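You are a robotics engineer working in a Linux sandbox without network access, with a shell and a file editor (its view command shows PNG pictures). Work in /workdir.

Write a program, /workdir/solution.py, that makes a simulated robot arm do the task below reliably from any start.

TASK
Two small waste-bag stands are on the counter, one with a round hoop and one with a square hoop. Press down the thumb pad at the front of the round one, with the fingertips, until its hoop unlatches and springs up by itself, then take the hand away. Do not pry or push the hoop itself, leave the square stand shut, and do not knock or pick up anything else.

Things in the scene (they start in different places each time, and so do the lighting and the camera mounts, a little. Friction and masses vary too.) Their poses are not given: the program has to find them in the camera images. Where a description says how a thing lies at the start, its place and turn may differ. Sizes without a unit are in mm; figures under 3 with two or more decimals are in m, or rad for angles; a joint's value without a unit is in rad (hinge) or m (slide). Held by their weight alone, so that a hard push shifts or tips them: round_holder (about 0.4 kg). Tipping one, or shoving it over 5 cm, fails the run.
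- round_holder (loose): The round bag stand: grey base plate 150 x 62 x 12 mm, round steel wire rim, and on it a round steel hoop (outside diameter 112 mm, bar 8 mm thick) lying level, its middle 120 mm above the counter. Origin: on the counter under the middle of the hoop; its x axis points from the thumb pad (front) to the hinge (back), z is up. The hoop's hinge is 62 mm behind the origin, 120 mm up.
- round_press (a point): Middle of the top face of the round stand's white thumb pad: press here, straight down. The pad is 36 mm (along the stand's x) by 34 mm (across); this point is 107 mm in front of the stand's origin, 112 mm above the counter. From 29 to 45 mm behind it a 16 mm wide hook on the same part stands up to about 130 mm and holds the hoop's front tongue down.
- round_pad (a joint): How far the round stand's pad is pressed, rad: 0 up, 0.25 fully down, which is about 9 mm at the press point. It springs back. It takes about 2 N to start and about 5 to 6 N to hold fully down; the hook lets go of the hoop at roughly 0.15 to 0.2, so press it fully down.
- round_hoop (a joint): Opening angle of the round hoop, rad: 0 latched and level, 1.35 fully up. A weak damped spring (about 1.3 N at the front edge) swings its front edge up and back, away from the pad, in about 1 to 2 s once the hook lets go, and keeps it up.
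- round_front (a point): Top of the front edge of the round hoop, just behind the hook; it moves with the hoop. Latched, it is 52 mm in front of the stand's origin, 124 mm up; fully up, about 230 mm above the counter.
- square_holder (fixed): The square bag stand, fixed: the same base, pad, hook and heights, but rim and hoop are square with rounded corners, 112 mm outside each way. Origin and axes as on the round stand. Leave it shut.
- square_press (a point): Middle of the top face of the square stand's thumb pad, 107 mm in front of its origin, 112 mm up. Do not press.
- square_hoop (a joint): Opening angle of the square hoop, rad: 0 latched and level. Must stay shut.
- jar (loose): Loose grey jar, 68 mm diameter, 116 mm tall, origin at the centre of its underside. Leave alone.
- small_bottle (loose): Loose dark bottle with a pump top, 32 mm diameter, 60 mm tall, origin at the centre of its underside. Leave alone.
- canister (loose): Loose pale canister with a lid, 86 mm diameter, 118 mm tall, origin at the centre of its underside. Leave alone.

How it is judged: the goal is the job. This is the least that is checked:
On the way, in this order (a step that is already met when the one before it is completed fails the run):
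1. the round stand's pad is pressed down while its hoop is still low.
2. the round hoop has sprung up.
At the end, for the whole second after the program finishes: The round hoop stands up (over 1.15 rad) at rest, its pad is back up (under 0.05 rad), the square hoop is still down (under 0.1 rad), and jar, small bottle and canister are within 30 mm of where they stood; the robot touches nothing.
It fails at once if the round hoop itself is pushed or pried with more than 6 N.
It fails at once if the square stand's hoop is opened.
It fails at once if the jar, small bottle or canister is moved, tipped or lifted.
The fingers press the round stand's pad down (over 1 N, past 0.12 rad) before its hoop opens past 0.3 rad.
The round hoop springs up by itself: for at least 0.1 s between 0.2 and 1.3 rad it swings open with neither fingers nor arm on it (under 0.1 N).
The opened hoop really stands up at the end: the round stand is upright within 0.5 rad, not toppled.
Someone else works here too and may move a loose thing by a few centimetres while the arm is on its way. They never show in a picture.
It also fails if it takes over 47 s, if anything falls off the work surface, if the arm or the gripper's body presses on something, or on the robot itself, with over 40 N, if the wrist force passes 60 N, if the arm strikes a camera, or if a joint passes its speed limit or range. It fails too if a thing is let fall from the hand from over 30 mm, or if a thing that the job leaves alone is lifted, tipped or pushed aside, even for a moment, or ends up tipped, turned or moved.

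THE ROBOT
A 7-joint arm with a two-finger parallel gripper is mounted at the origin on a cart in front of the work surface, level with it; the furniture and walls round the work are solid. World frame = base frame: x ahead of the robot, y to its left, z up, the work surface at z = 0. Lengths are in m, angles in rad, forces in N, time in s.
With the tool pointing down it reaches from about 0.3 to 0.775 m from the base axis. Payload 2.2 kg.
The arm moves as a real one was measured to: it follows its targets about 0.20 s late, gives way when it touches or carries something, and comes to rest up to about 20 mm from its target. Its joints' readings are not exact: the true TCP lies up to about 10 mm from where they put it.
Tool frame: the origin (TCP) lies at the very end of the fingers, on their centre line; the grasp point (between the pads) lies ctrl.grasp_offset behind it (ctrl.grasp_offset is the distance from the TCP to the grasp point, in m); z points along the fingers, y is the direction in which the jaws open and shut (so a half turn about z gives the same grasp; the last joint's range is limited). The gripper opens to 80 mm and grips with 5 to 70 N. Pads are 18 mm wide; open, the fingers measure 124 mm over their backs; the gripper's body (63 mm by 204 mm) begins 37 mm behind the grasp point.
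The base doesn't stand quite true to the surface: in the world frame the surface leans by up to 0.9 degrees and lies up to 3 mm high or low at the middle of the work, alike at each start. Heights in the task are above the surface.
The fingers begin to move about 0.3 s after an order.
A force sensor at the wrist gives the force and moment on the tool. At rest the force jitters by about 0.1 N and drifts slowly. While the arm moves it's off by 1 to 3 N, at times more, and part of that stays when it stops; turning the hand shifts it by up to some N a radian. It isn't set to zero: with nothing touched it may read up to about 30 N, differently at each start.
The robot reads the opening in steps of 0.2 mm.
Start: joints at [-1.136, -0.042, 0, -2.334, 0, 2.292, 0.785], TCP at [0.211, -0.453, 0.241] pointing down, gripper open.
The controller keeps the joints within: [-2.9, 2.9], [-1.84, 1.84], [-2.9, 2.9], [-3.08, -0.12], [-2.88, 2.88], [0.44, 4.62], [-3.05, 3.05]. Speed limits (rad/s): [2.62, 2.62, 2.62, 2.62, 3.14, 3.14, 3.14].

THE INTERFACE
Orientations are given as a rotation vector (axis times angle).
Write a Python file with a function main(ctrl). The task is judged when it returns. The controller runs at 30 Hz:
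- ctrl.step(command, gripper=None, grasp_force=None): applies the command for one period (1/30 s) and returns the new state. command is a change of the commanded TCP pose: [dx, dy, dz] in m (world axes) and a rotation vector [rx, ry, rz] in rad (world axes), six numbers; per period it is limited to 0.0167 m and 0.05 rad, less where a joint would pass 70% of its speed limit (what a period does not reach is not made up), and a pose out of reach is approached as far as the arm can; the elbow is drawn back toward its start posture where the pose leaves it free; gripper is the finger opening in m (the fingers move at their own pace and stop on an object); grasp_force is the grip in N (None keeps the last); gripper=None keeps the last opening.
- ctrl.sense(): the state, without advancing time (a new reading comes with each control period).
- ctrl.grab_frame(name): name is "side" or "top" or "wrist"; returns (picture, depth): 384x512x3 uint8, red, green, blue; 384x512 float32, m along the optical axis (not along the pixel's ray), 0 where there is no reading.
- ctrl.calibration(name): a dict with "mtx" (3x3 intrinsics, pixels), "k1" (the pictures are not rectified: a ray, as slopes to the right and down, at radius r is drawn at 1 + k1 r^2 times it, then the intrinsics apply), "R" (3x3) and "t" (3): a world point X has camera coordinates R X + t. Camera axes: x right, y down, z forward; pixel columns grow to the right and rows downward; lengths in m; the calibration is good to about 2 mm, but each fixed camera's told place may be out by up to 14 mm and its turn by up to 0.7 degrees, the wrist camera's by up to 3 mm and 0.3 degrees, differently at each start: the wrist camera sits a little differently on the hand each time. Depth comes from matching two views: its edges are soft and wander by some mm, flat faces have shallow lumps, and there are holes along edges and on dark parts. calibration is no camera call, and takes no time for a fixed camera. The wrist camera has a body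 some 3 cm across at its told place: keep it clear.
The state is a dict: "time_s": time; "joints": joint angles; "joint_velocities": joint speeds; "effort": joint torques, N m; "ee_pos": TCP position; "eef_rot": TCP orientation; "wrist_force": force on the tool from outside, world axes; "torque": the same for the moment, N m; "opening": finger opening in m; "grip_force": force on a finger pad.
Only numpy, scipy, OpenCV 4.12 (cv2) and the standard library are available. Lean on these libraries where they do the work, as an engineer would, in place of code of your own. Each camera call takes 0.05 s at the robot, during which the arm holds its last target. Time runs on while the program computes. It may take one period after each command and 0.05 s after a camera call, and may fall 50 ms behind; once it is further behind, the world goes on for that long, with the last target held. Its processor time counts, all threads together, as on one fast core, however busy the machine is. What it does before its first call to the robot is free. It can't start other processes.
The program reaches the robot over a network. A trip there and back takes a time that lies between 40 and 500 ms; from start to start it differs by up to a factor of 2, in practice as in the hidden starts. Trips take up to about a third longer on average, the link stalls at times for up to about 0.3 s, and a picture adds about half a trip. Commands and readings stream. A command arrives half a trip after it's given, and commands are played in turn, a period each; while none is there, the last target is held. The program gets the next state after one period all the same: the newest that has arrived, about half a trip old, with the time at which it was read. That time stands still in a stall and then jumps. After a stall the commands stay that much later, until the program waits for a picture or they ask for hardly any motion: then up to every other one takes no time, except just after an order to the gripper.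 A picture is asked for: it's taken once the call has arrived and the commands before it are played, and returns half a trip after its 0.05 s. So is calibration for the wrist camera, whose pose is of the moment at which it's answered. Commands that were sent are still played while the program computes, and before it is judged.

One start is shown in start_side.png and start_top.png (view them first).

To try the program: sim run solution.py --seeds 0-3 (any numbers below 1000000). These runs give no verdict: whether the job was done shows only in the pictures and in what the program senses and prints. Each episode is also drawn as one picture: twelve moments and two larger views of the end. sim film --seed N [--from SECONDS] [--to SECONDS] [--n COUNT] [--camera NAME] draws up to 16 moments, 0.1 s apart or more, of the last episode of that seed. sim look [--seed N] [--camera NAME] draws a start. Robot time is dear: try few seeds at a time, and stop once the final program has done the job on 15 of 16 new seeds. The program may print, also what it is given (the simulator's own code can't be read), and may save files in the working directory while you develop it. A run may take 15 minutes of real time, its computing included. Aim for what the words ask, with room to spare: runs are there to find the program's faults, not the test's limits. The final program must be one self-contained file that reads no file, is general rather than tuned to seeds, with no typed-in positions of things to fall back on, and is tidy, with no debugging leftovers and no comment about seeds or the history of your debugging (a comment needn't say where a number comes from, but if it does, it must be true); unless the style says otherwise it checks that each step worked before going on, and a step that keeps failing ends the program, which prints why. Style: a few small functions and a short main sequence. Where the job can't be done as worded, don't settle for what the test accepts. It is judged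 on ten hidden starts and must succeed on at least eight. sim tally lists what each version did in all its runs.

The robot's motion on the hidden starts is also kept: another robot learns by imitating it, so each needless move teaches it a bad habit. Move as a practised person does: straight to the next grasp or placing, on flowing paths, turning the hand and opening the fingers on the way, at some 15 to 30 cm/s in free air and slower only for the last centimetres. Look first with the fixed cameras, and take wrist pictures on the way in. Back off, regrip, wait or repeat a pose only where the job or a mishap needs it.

View /workdir/start_side.png

View /workdir/start_top.png

```bash
cd /workdir; ls -la; sim --help; sim run --help; sim look --help; python -c "import numpy,scipy,cv2;print(numpy.__version__,scipy.__version__)"; python -c "import matplotlib"; nproc
```

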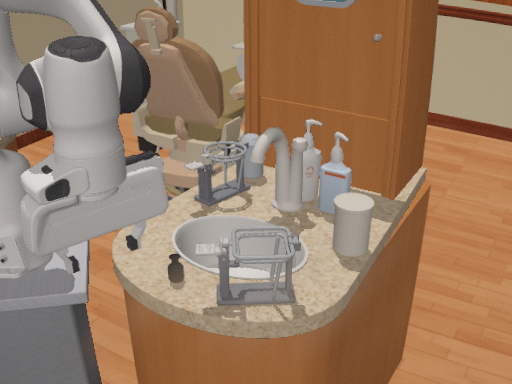

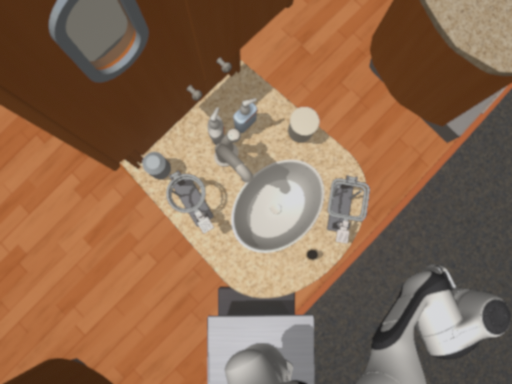

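```text
total 520
drwxr-xr-x  3 agent agent   4096 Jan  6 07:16 .
drwxr-xr-x 23 root  root    4096 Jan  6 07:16 ..
drwxr-xr-x  2 agent agent   4096 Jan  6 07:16 pics
-rw-r--r--  1 agent agent 297961 Jan  1  1970 start_side.png
-rw-r--r--  1 agent agent 219932 Jan  1  1970 start_top.png
usage: sim [-h] {run,look,film,tally} ...

positional arguments:
  {run,look,film,tally}

options:
  -h, --help            show this help message and exit
usage: sim run [-h] [--seeds SEEDS] [--film] program

positional arguments:
  program

options:
  -h, --help     show this help message and exit
  --seeds SEEDS
  --film
usage: sim look [-h] [--seed SEED] [--camera CAMERA]

options:
  -h, --help       show this help message and exit
  --seed SEED
  --camera CAMERA
2.3.5 1.16.1
4
Traceback (most recent call last):
  File "<string>", line 1, in <module>
    import matplotlib
ModuleNotFoundError: No module named 'matplotlib'
```

```bash
cd /workdir; for s in 1 2 3 4 5 6; do sim look --seed $s --camera top; sim look --seed $s --camera side; done; sim look --seed 1 --camera wrist; ls pics
```

```text
picture: /workdir/pics/look_1.png
picture: /workdir/pics/look_2.png
picture: /workdir/pics/look_3.png
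picture: /workdir/pics/look_4.png
picture: /workdir/pics/look_5.png
picture: /workdir/pics/look_6.png
picture: /workdir/pics/look_7.png
picture: /workdir/pics/look_8.png
picture: /workdir/pics/look_9.png
picture: /workdir/pics/look_10.png
picture: /workdir/pics/look_11.png
picture: /workdir/pics/look_12.png
picture: /workdir/pics/look_13.png
look_1.png
look_10.png
look_11.png
look_12.png
look_13.png
look_2.png
look_3.png
look_4.png
look_5.png
look_6.png
look_7.png
look_8.png
look_9.png
```

```bash
cd /workdir; python -c "
import cv2,numpy as np
a=[cv2.imread(f'pics/look_{i}.png') for i in range(1,14)]
print(a[0].shape)
cv2.imwrite('m1.png',np.vstack([np.hstack(a[0:6:2]),np.hstack(a[1:6:2]),np.hstack(a[6:12:2]),np.hstack(a[7:12:2])]))
"
```

View /workdir/m1.png

View /workdir/pics/look_13.png

```text
(384, 512, 3)
```

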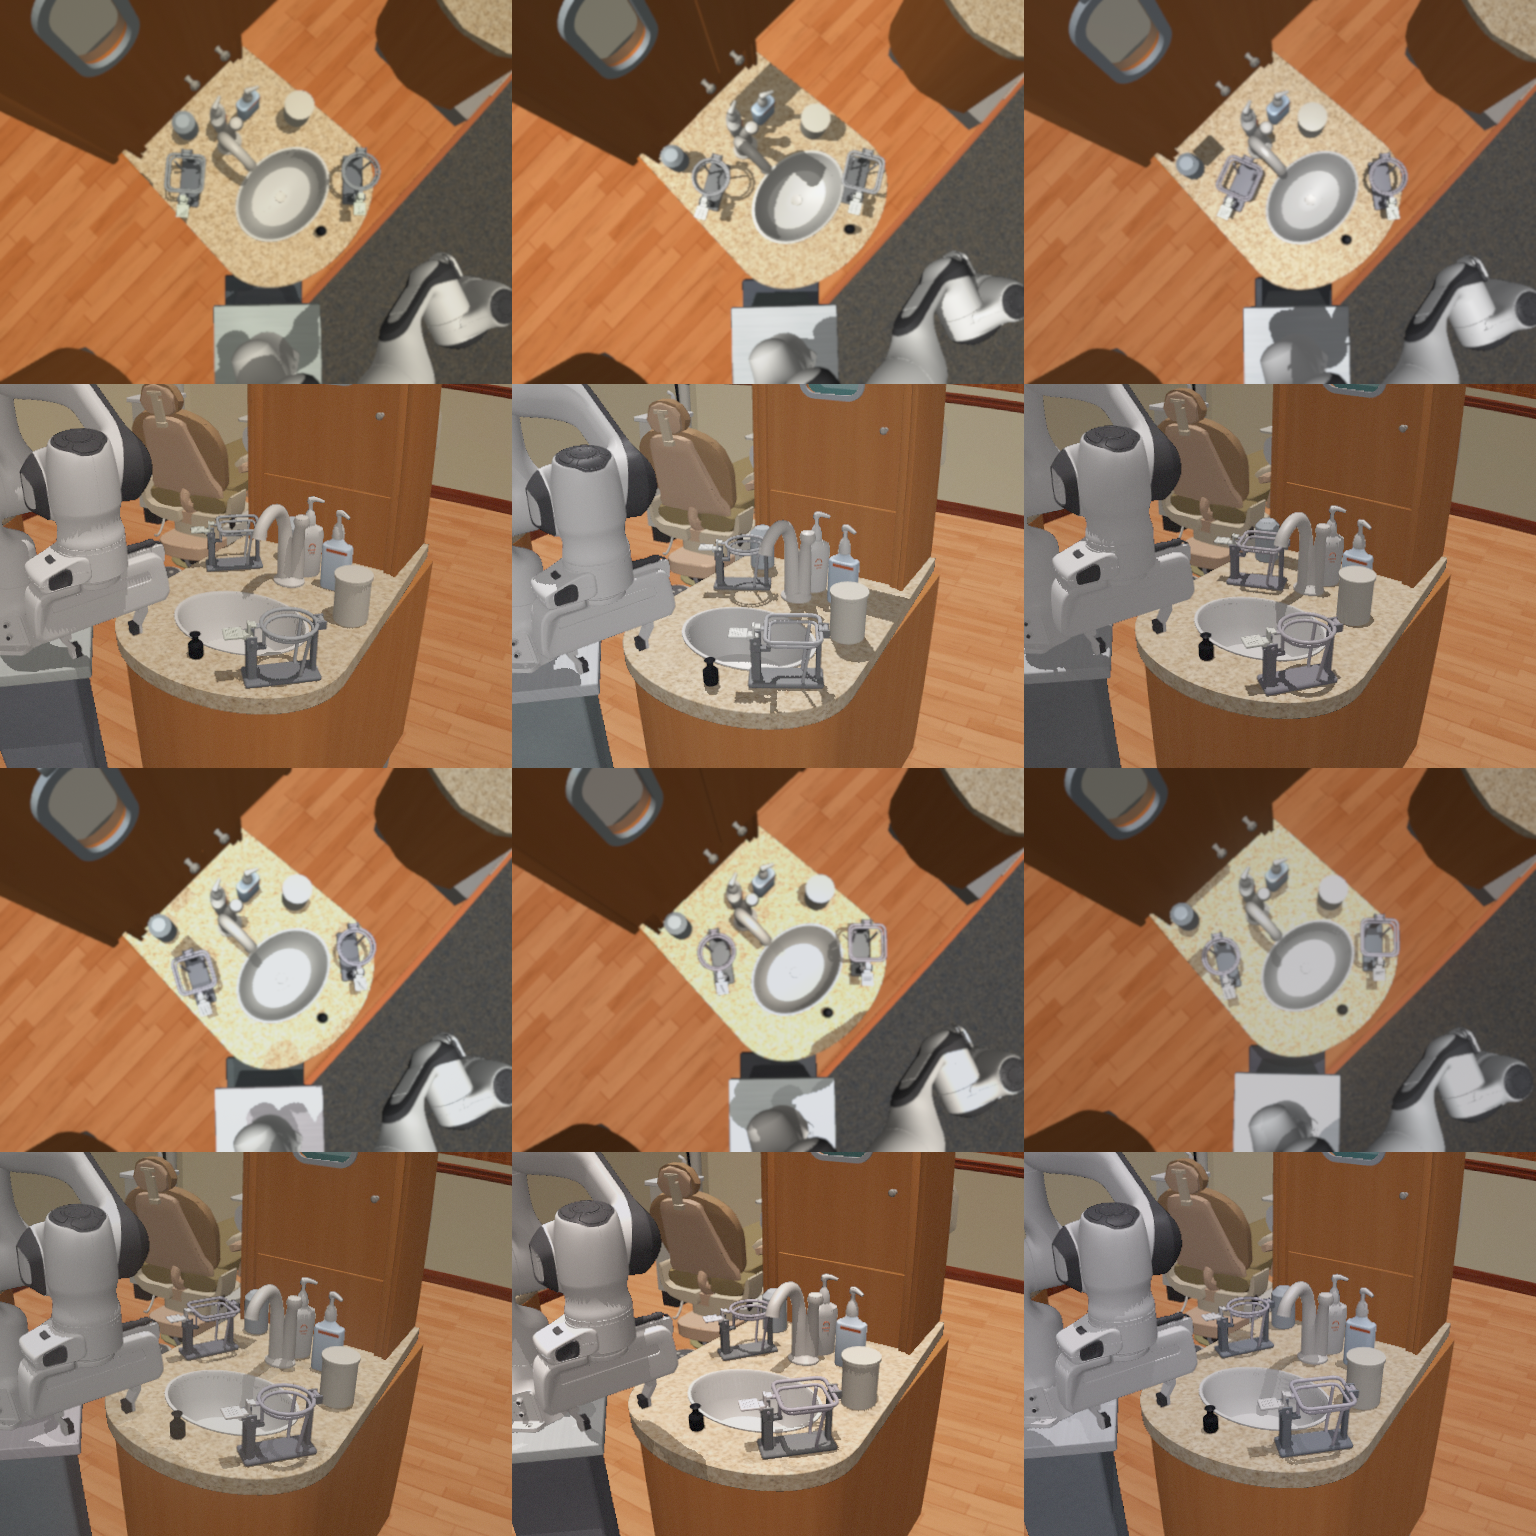

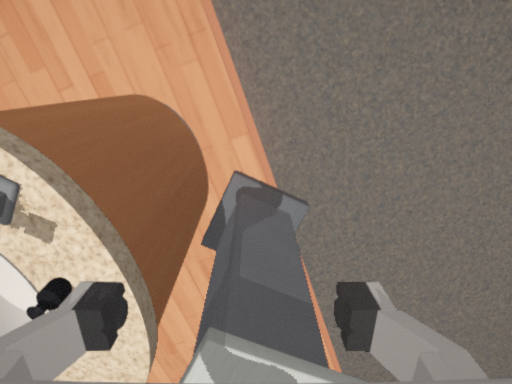

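```bash
cd /workdir; mkdir -p data; cat > cap.py <<'E'
import numpy as np, pickle, os, time
def main(ctrl):
    d={}
    s=ctrl.sense(); print(s, ctrl.grasp_offset)
    for n in ("top","side","wrist"):
        im,dep=ctrl.grab_frame(n); t=ctrl.sense()["time_s"]; c=ctrl.calibration(n)
        d[n]=(im,dep,c); print(n,t,ctrl.sense()["time_s"])
    d["s"]=ctrl.sense()
    k=len(os.listdir("data"))
    pickle.dump(d,open(f"data/cap{k}_{int(time.time()*1000)%100000}.pkl","wb"))
    print(k,{n:d[n][2] for n in ("top","side","wrist")})
E
sim run cap.py --seeds 0-3; ls -la data
```

```text
seed 0: ran (2.32 s)
  peaks (forces smoothed over 0.04 s; joint_speed as a share of its limit): {'wrist_N': 0.06, 'joint_speed': 0.0}
  printed:
    {'time_s': 0.0, 'joints': array([-1.13610899e+00, -4.05521850e-02,  1.37237683e-04, -2.33973944e+00,
           -1.45586388e-07,  2.29201721e+00,  7.85416859e-01]), 'joint_velocities': array([-7.95859717e-04, -6.69205558e-04, -6.75933506e-04, -4.45683174e-05,
            6.76177878e-04,  8.42507865e-04, -5.82112754e-05]), 'effort': array([ -0.24709245, -27.34644258,  -0.27962997,  21.64319267,
             0.46907915,   2.56190995,   0.10404983]), 'ee_pos': array([ 0.20958195, -0.45122634,  0.23820768]), 'eef_rot': array([-2.6450429 ,  1.68791984,  0.00948749]), 'wrist_force': array([ 2.25910312,  4.16959419, -6.97307237]), 'torque': array([ 0.12414135, -0.01007484,  0.03296083]), 'grip_force': 0.0, 'opening': 0.08055} 0.0088
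    top 0.2167 0.2167
    side 0.5 0.5
    wrist 0.775 0.9333
    3 {'top': {'mtx': array([[463.71298109,   0.        , 260.04917738],
           [  0.        , 463.71298109, 184.46290668],
           [  0.        ,   0.        ,   1.        ]]), 'k1': -0.11040973366168905, 'R': array([[-0.0030238 , -0.99998073, -0.00542166],
           [-0.99203377,  0.00368246, -0.12591837],
           [ 0.12593591,  0.00499772, -0.99202579]]), 't': array([0.03874142, 0.5420284 , 1.35041297])}, 'side': {'mtx': array([[577.32200147,   0.        , 245.72631097],
           [  0.        , 577.32200147, 189.88616121],
           [  0.        ,   0.        ,   1.        ]]), 'k1': -0.24157458363593207, 'R': array([[ 0.97413595, -0.22483685, -0.02252871],
           [-0.11512904, -0.40806421, -0.90566489],
           [ 0.19443368,  0.88483444, -0.42339527]]), 't': array([-0.49105127,  0.154278  ,  1.24156209])}, 'wrist': {'mtx': array([[295.2090184 ,   0.        , 253.21186673],
           [  0.        , 295.2090184 , 191.99018341],
           [  0.        ,   0.        ,   1.        ]]), 'k1': -0.03417327045296972, 'R': array([[-9.06710858e-01, -4.21752460e-01, -5.30843958e-04],
           [-3.95216874e-01,  8.49222173e-01,  3.50178988e-01],
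           [-1.47238045e-01,  3.17720889e-01, -9.36682654e-01]]), 't': array([-0.00726507,  0.42011382,  0.50939224])}}
seed 1: ran (2.13 s)
  peaks (forces smoothed over 0.04 s; joint_speed as a share of its limit): {'wrist_N': 0.05, 'joint_speed': 0.0}
  printed:
    {'time_s': 0.0, 'joints': array([-1.13609821e+00, -4.05423033e-02,  1.22200475e-04, -2.33975018e+00,
            2.90034814e-06,  2.29204573e+00,  7.85395546e-01]), 'joint_velocities': array([-0.00068926, -0.00039849,  0.00071484,  0.00058606,  0.00076768,
            0.00028918,  0.00015063]), 'effort': array([ -0.24568842, -27.33599528,  -0.27460757,  21.65562902,
             0.47838548,   2.56592245,   0.10388626]), 'ee_pos': array([ 0.20958076, -0.45122788,  0.23820063]), 'eef_rot': array([-2.6450571 ,  1.68790088,  0.00947453]), 'wrist_force': array([ 0.57329126, -4.09791608, -1.80141752]), 'torque': array([ 0.00937279, -0.00383929,  0.00053279]), 'grip_force': 0.0, 'opening': 0.08055} 0.0088
    top 0.175 0.175
    side 0.4167 0.4167
    wrist 0.6417 0.7667
    1 {'top': {'mtx': array([[463.71298109,   0.        , 260.04917738],
           [  0.        , 463.71298109, 184.46290668],
           [  0.        ,   0.        ,   1.        ]]), 'k1': -0.11040973366168905, 'R': array([[-0.01891881, -0.99979436, -0.0073019 ],
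           [-0.99458399,  0.01956573, -0.1020778 ],
           [ 0.10219968,  0.00533116, -0.99474962]]), 't': array([0.03936245, 0.49795614, 1.35314212])}, 'side': {'mtx': array([[577.32200147,   0.        , 245.72631097],
           [  0.        , 577.32200147, 189.88616121],
           [  0.        ,   0.        ,   1.        ]]), 'k1': -0.24157458363593207, 'R': array([[ 0.97714704, -0.2124265 , -0.0076575 ],
           [-0.10372287, -0.44505432, -0.88947638],
           [ 0.18554035,  0.86994347, -0.456917  ]]), 't': array([-0.50353936,  0.12361617,  1.2530475 ])}, 'wrist': {'mtx': array([[295.2090184 ,   0.        , 253.21186673],
           [  0.        , 295.2090184 , 191.99018341],
           [  0.        ,   0.        ,   1.        ]]), 'k1': -0.03417327045296972, 'R': array([[-9.06710844e-01, -4.21752490e-01, -5.30767365e-04],
           [-3.95216879e-01,  8.49222173e-01,  3.50178983e-01],
           [-1.47238119e-01,  3.17720849e-01, -9.36682656e-01]]), 't': array([-0.00726528,  0.42011399,  0.50939149])}}
seed 2: ran (2.28 s)
  peaks (forces smoothed over 0.04 s; joint_speed as a share of its limit): {'wrist_N': 0.05, 'joint_speed': 0.0}
  printed:
    {'time_s': 0.0, 'joints': array([-1.13608370e+00, -4.05419343e-02,  1.29135368e-04, -2.33974045e+00,
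           -8.83079468e-06,  2.29205438e+00,  7.85402732e-01]), 'joint_velocities': array([ 3.87520627e-04, -1.07637512e-04,  3.64637426e-04, -5.76006393e-04,
            6.77693740e-04, -8.27688288e-05, -7.47013970e-05]), 'effort': array([ -0.24728092, -27.34558472,  -0.29022189,  21.64307872,
             0.47194131,   2.562619  ,   0.09274942]), 'ee_pos': array([ 0.20959176, -0.45122926,  0.23820536]), 'eef_rot': array([-2.64509041,  1.68788114,  0.0094585 ]), 'wrist_force': array([-0.17044864, -1.46049877, -6.01681462]), 'torque': array([ 0.0441171 , -0.08542177,  0.0185862 ]), 'grip_force': 0.0, 'opening': 0.08055} 0.0088
    top 0.2 0.2
    side 0.475 0.475
    wrist 0.7583 0.9083
    0 {'top': {'mtx': array([[463.71298109,   0.        , 260.04917738],
           [  0.        , 463.71298109, 184.46290668],
           [  0.        ,   0.        ,   1.        ]]), 'k1': -0.11040973366168905, 'R': array([[-0.03044464, -0.99941896, -0.01532508],
           [-0.9915123 ,  0.03213554, -0.12597884],
           [ 0.12639812,  0.01135962, -0.99191455]]), 't': array([0.04345691, 0.52819471, 1.37878311])}, 'side': {'mtx': array([[577.32200147,   0.        , 245.72631097],
           [  0.        , 577.32200147, 189.88616121],
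           [  0.        ,   0.        ,   1.        ]]), 'k1': -0.24157458363593207, 'R': array([[ 0.97680976, -0.21398286, -0.00735065],
           [-0.09583835, -0.40627655, -0.90871028],
           [ 0.19146202,  0.88834154, -0.41736267]]), 't': array([-0.51262483,  0.17632957,  1.24285126])}, 'wrist': {'mtx': array([[295.2090184 ,   0.        , 253.21186673],
           [  0.        , 295.2090184 , 191.99018341],
           [  0.        ,   0.        ,   1.        ]]), 'k1': -0.03417327045296972, 'R': array([[-9.06710693e-01, -4.21752815e-01, -5.30784960e-04],
           [-3.95217178e-01,  8.49222007e-01,  3.50179047e-01],
           [-1.47238244e-01,  3.17720862e-01, -9.36682632e-01]]), 't': array([-0.00726902,  0.42011436,  0.50939244])}}
seed 3: ran (2.35 s)
  peaks (forces smoothed over 0.04 s; joint_speed as a share of its limit): {'wrist_N': 0.06, 'joint_speed': 0.0}
  printed:
    {'time_s': 0.0, 'joints': array([-1.13609415e+00, -4.05438744e-02,  1.18365833e-04, -2.33974167e+00,
            1.74125005e-05,  2.29204005e+00,  7.85406132e-01]), 'joint_velocities': array([ 7.01118323e-06,  3.62323192e-05, -2.16074221e-04, -4.06280494e-04,
            3.24524813e-04, -7.07684163e-04, -1.69763983e-04]), 'effort': array([ -0.23667418, -27.34112336,  -0.28476747,  21.63353769,
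             0.47166969,   2.56868288,   0.10606665]), 'ee_pos': array([ 0.2095833 , -0.45122936,  0.23820456]), 'eef_rot': array([-2.64503446,  1.68792363,  0.00945943]), 'wrist_force': array([2.00544297, 0.07716033, 0.35374443]), 'torque': array([-0.00328043, -0.02879192,  0.01243903]), 'grip_force': 0.0, 'opening': 0.08055} 0.0088
    top 0.2 0.2
    side 0.5 0.5
    wrist 0.8 0.975
    2 {'top': {'mtx': array([[463.71298109,   0.        , 260.04917738],
           [  0.        , 463.71298109, 184.46290668],
           [  0.        ,   0.        ,   1.        ]]), 'k1': -0.11040973366168905, 'R': array([[-0.0121255 , -0.9999073 , -0.0061937 ],
           [-0.99391802,  0.01273043, -0.10938417],
           [ 0.10945288,  0.00482969, -0.99398025]]), 't': array([0.02418405, 0.51897991, 1.3795497 ])}, 'side': {'mtx': array([[577.32200147,   0.        , 245.72631097],
           [  0.        , 577.32200147, 189.88616121],
           [  0.        ,   0.        ,   1.        ]]), 'k1': -0.24157458363593207, 'R': array([[ 0.97630474, -0.2136234 ,  0.03455579],
           [-0.0643469 , -0.43904215, -0.89615928],
           [ 0.20661204,  0.872701  , -0.44238494]]), 't': array([-0.5150132 ,  0.11862291,  1.24104782])}, 'wrist': {'mtx': array([[295.2090184 ,   0.        , 253.21186673],
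           [  0.        , 295.2090184 , 191.99018341],
           [  0.        ,   0.        ,   1.        ]]), 'k1': -0.03417327045296972, 'R': array([[-9.06710767e-01, -4.21752656e-01, -5.30904237e-04],
           [-3.95217073e-01,  8.49222070e-01,  3.50179014e-01],
           [-1.47238074e-01,  3.17720904e-01, -9.36682645e-01]]), 't': array([-0.00726649,  0.42011414,  0.50939162])}}
4 run
total 16152
drwxr-xr-x 2 agent agent    4096 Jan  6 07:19 .
drwxr-xr-x 4 agent agent    4096 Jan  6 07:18 ..
-rw-r--r-- 1 agent agent 4130749 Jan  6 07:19 cap0_48188.pkl
-rw-r--r-- 1 agent agent 4130749 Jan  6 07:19 cap1_48340.pkl
-rw-r--r-- 1 agent agent 4130749 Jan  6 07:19 cap2_48350.pkl
-rw-r--r-- 1 agent agent 4130749 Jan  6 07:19 cap3_50927.pkl
```

```bash
cd /workdir; cat > viz.py <<'E'
import numpy as np, cv2, pickle, glob
def cloud(dep,c):
    v,u=np.mgrid[:384,:512]
    p=cv2.undistortPoints(np.stack([u,v],-1).reshape(-1,1,2).astype(np.float32),c['mtx'],np.array([c['k1'],0,0,0])).reshape(384,512,2)
    X=np.dstack([p*dep[...,None],dep])
    W=(X-c['t'])@c['R']; W[dep==0]=np.nan
    return W
def hmap(W,lo=-0.02,hi=0.16):
    z=W[...,2]; m=cv2.applyColorMap(np.clip((np.nan_to_num(z)-lo)/(hi-lo)*255,0,255).astype(np.uint8),cv2.COLORMAP_TURBO); m[np.isnan(z)]=0
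    return m
if __name__=="__main__":
  rows=[]
  for f in sorted(glob.glob('data/cap*'))[:4]:
    d=pickle.load(open(f,'rb')); r=[]
    for n,(a,b,c_,e) in (('top',(90,280,110,390)),('side',(120,330,150,400))):
        im,dep,c=d[n]; W=cloud(dep,c)
        for x in (im[...,::-1],hmap(W)):
            r.append(cv2.resize(x[a:b,c_:e],(500,380),interpolation=cv2.INTER_NEAREST))
    rows.append(np.hstack(r))
  cv2.imwrite('m1.png',np.vstack(rows))
  from scipy.spatial.transform import Rotation as Ro
  s=d['s'];c=d['wrist'][2];R=Ro.from_rotvec(s['eef_rot']).as_matrix()
  print(R, R.T@(-c['R'].T@c['t']-s['ee_pos']), R.T@c['R'].T)
  for n in ('top','side'): c=d[n][2];print(-c['R'].T@c['t'])
E
python viz.py
```

View /workdir/m1.png

```text
[[ 4.21217096e-01 -9.06954829e-01 -3.01612795e-03]
 [-9.06931650e-01 -4.21227894e-01  6.48409496e-03]
 [-7.15125846e-03  4.21025417e-06 -9.99974429e-01]] [ 0.07370994  0.00711389 -0.09234415] [[ 5.82336979e-04 -9.39162791e-01 -3.43471852e-01]
 [ 9.99999690e-01  7.29259655e-04 -2.98588469e-04]
 [ 5.30903345e-04 -3.43471572e-01  9.39162924e-01]]
[0.36776214 0.02999569 1.40810587]
[ 0.25471108 -1.14602799  0.65433294]
```

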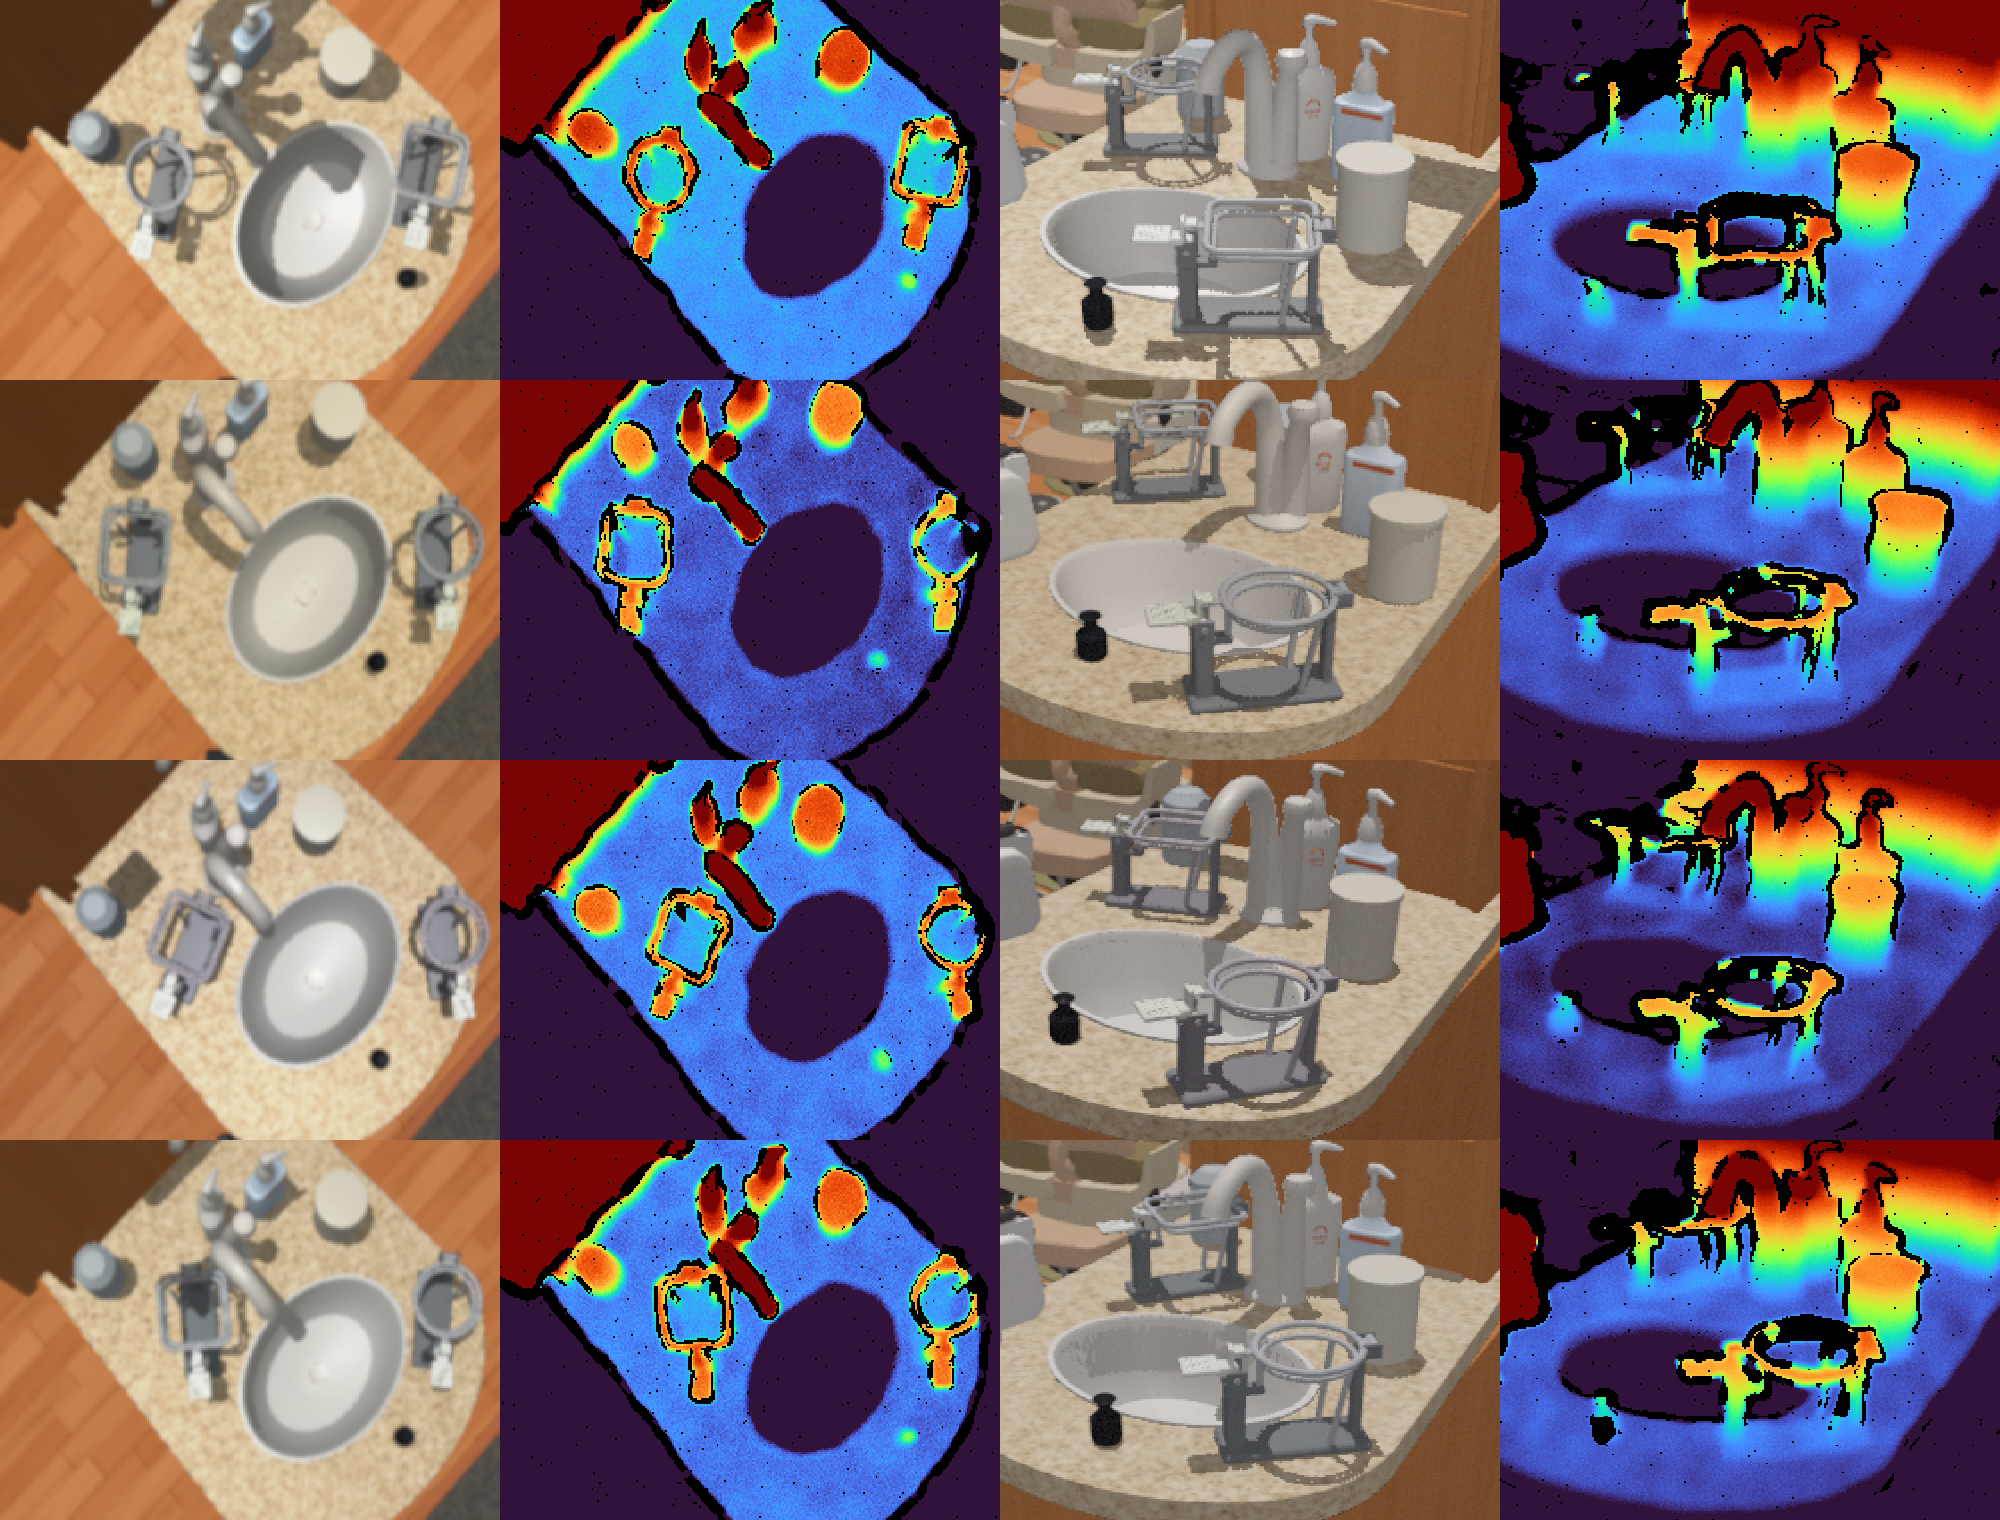

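```bash
cd /workdir; cat > det.py <<'E'
import numpy as np, cv2, pickle, glob, time
from scipy.spatial.transform import Rotation as Ro
from viz import *
def ortho(im,W,c,z,x0,x1,y0,y1,cell):
    X,Y=np.meshgrid(np.arange(x0,x1,cell),np.arange(y0,y1,cell))
    P=np.dstack([X,Y,np.full_like(X,z)])@c['R'].T+c['t']; p=P[...,:2]/P[...,2:]
    p=p*(1+c['k1']*(p**2).sum(-1,keepdims=True)); uv=(p@c['mtx'][:2,:2].T+c['mtx'][:2,2]).astype(np.float32)
    return cv2.remap(im,uv,None,cv2.INTER_LINEAR),cv2.remap(W.astype(np.float32),uv,None,cv2.INTER_NEAREST)
if __name__=="__main__":
  rows=[]
  for f in sorted(glob.glob('data/cap*'))[:4]:
    d=pickle.load(open(f,'rb')); im,dep,c=d['top']; W=cloud(dep,c)
    z=W[...,2]; m=abs(z)<0.03; m&=W[...,0]>0.25
    P=W[m]
    for th in (0.03,0.008,0.005):
        A=np.c_[P[:,:2],np.ones(len(P))]; k=np.linalg.lstsq(A,P[:,2],rcond=None)[0]; P=P[abs(A@k-P[:,2])<th]
    print(k,k@[.5,0,1],len(P))
    W[...,2]-=W[...,:2]@k[:2]+k[2]
    a,b=ortho(im,W,c,0.12+k@[.5,0,1],.25,.75,-.4,.4,.001)
    rows.append(np.vstack([a[...,::-1],hmap(b,0.05,0.15)]))
  cv2.imwrite('m1.png',np.hstack(rows))
E
python det.py
```

View /workdir/m1.png

```text
[0.01650128 0.00351403 0.00836038] 0.016611023838902814 15591
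[ 0.01165801  0.00711509 -0.00851064] -0.0026816303516297964 16174
[ 0.01163371 -0.00836241  0.00250584] 0.00832269247905405 15777
[ 0.01016371 -0.00086735  0.00262835] 0.0077102050058473265 16819
```

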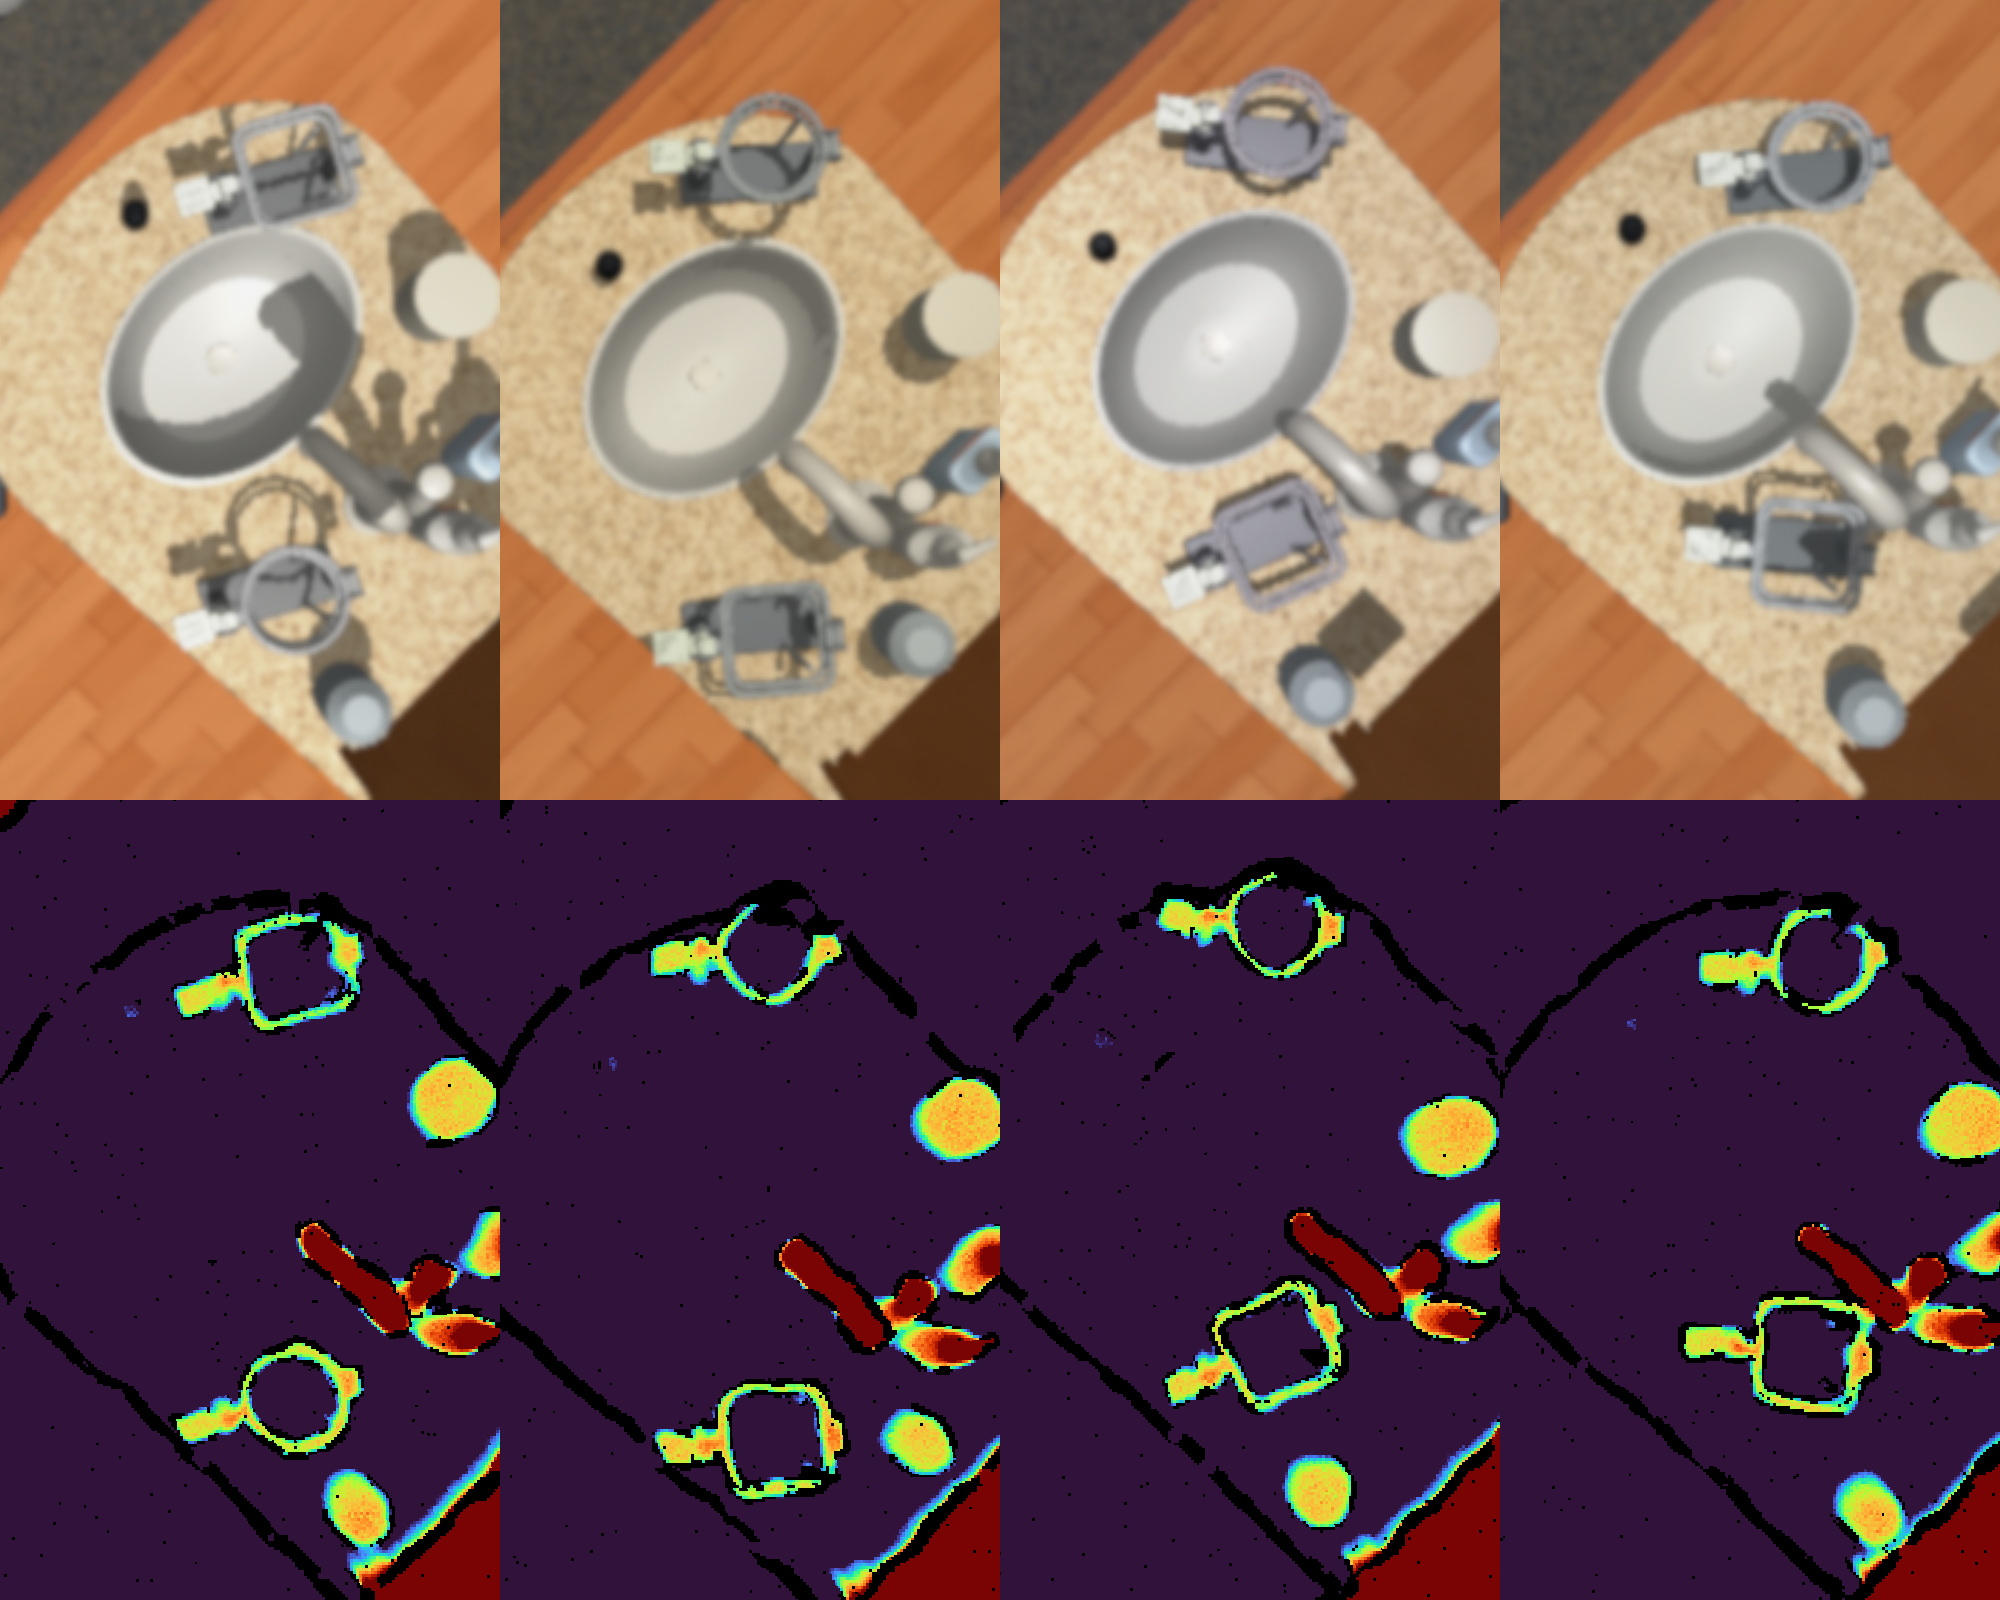

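```bash
cd /workdir; cat > v0.py <<'E'
import numpy as np, cv2, pickle, time
from scipy.spatial.transform import Rotation, Slerp
cv2.setNumThreads(1)
DT=1/30
def cloud(depth,cal):
    v,u=np.mgrid[:384:2,:512:2]
    rays=cv2.undistortPoints(np.stack([u,v],-1).reshape(-1,1,2).astype(np.float32),cal['mtx'],np.array([cal['k1'],0,0,0])).reshape(-1,2)
    d=depth[::2,::2].reshape(-1,1)
    return ((np.c_[rays*d,d]-cal['t'])@cal['R'])[d[:,0]>0]
def plane(P):
    P=P[(abs(P[:,2])<0.035)&(P[:,0]>0.25)]
    for th in (0.015,0.008,0.005,0.005):
        A=np.c_[P[:,:2],np.ones(len(P))]; k=np.linalg.lstsq(A,P[:,2],rcond=None)[0]; P=P[abs(A@k-P[:,2])<th]
    return k
def level_map(depth,cal,k,lo,hi,cell):
    X,Y=np.meshgrid(np.arange(lo[0],hi[0],cell),np.arange(lo[1],hi[1],cell))
    Z=k[0]*X+k[1]*Y+k[2]+0.118
    P=np.dstack([X,Y,Z])@cal['R'].T+cal['t']; p=P[...,:2]/P[...,2:]
    p=p*(1+cal['k1']*(p**2).sum(-1,keepdims=True)); uv=(p@cal['mtx'][:2,:2].T+cal['mtx'][:2,2]).astype(np.float32)
    d=cv2.remap(depth,uv,None,cv2.INTER_NEAREST)
    eye=-cal['R'].T@cal['t']
    rise=(eye[2]-Z)*(1-d/P[...,2])
    return np.select([d==0,rise>0.025,rise>-0.035],[0,-0.3,1],-1).astype(np.float32)
def template(shape,yaw,cell):
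    n=round(0.14/cell); X,Y=np.meshgrid(*[np.arange(-n,n+1)*cell]*2)
    x=X*np.cos(yaw)+Y*np.sin(yaw); y=abs(Y*np.cos(yaw)-X*np.sin(yaw))
    r=0.052 if shape=='round' else 0.016
    off=np.hypot(np.maximum(abs(x)-0.052+r,0),np.maximum(y-0.052+r,0))-r
    on=(abs(off)<0.004)|((x>-0.125)&(x<-0.089)&(y<0.017))|((x>-0.09)&(x<-0.052)&(y<0.008))
    free=((off<-0.009)|((off>0.009)&(off<0.02)&(x<0.045)&((y>0.028)|(x>0))))|((x>-0.138)&(x<-0.089)&(y<0.03)&~((x>-0.127)&(y<0.019)))
    return (on/on.sum()-free/free.sum()).astype(np.float32)/2
def match(M,T,lo,cell):
    best=(-9,)
    for yaw,t in T:
        n=t.shape[0]//2
        _,s,_,loc=cv2.minMaxLoc(cv2.filter2D(M,-1,t,borderType=cv2.BORDER_CONSTANT))
        if s>best[0]: best=(s,np.array(lo)+np.array(loc)*cell,yaw)
    return best
C=0.003
T={s:[(y,template(s,y,C)) for y in np.radians(np.arange(-60,61,4))] for s in('round','square')}
def top(depth,cal):
    k=plane(cloud(depth,cal)); lo=(.25,-.5)
    M=level_map(depth,cal,k,lo,(.85,.5),C)
    return {s:match(M,T[s],lo,C) for s in T}
def main(ctrl):
    log=[];pics=[]
    im,dep=ctrl.grab_frame('top');cal=ctrl.calibration('top');pics.append(('top',im,dep,cal,ctrl.sense(),ctrl.sense()))
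    r=top(dep,cal);print(r,ctrl.sense()['time_s'])
    _,o,yaw=r['round']; ax=np.array([np.cos(yaw),np.sin(yaw),0]); pad=np.r_[o,0.112]-0.107*ax
    s=ctrl.sense(); st={'p':s['ee_pos'].copy(),'R':Rotation.from_rotvec(s['eef_rot'])}
    Rg=Rotation.from_euler('z',yaw)*Rotation.from_euler('y',-np.radians(25))*Rotation.from_euler('x',np.pi)
    def step(p,R):
        s=ctrl.step(np.r_[p-st['p'],(R*st['R'].inv()).as_rotvec()],gripper=0.0,grasp_force=20); st['p']=p;st['R']=R
        log.append((p.copy(),R.as_rotvec(),s)); return s
    def go(p,R,T):
        p0=st['p'];sl=Slerp([0,1],Rotation.concatenate([st['R'],R]))
        for u in np.linspace(0,1,int(T*30)+1)[1:]:
            w=u*u*(3-2*u); step(p0+(p-p0)*w,sl(w))
    def hold(T):
        for i in range(int(T*30)): step(st['p'],st['R'])
    def pic(n='wrist'):
        im,dep=ctrl.grab_frame(n);s=ctrl.sense();cal=ctrl.calibration(n);pics.append((n,im,dep,cal,s,ctrl.sense()))
    go(pad+[0,0,.10],Rg,3.2); pic(); hold(0.7);pic()
    go(pad+[0,0,.06],Rg,.6); hold(.6);pic()
    go(pad+[0,0,.035],Rg,.6); hold(.6);pic()
    s=ctrl.sense(); print('err',s['ee_pos']-st['p'])
    f0=s['wrist_force']
    for i in range(200):
        s=step(st['p']-[0,0,.01/30],Rg)
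        if (s['wrist_force']-f0)[2]>8: break
    hold(.5);pic();hold(1);pic()
    go(st['p']+[0,0,.08]-.04*ax,Rg,1);hold(.6);pic();pic('top');pic('side')
    pickle.dump((log,pics,pad,yaw),open(f'data/run_{round(float(o[0])*1000)}_{round(float(o[1])*1000)}.pkl','wb'))
if __name__=='__main__':
    import glob
    for f in sorted(glob.glob('data/cap*')):
        d=pickle.load(open(f,'rb'));t=time.process_time();print(top(*d['top'][1:]),time.process_time()-t)
E
python v0.py
```

```text
{'round': (0.738064706325531, array([0.544, 0.199]), np.float64(-0.2792526803190927)), 'square': (0.6663984656333923, array([ 0.547, -0.233]), np.float64(-0.2792526803190927))} 1.007637985
{'round': (0.6656935811042786, array([0.526, 0.235]), np.float64(-0.13962634015954636)), 'square': (0.7491161227226257, array([0.526, 0.238]), np.float64(-0.06981317007977318))} 0.9704369609999999
{'round': (0.6619826555252075, array([0.529, 0.145]), np.float64(-0.4188790204786391)), 'square': (0.7185018658638, array([0.529, 0.145]), np.float64(-0.4188790204786391))} 1.0626099089999999
{'round': (0.6826605796813965, array([ 0.574, -0.245]), np.float64(-0.13962634015954636)), 'square': (0.7719526886940002, array([0.559, 0.154]), np.float64(0.13962634015954636))} 1.067138012
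```

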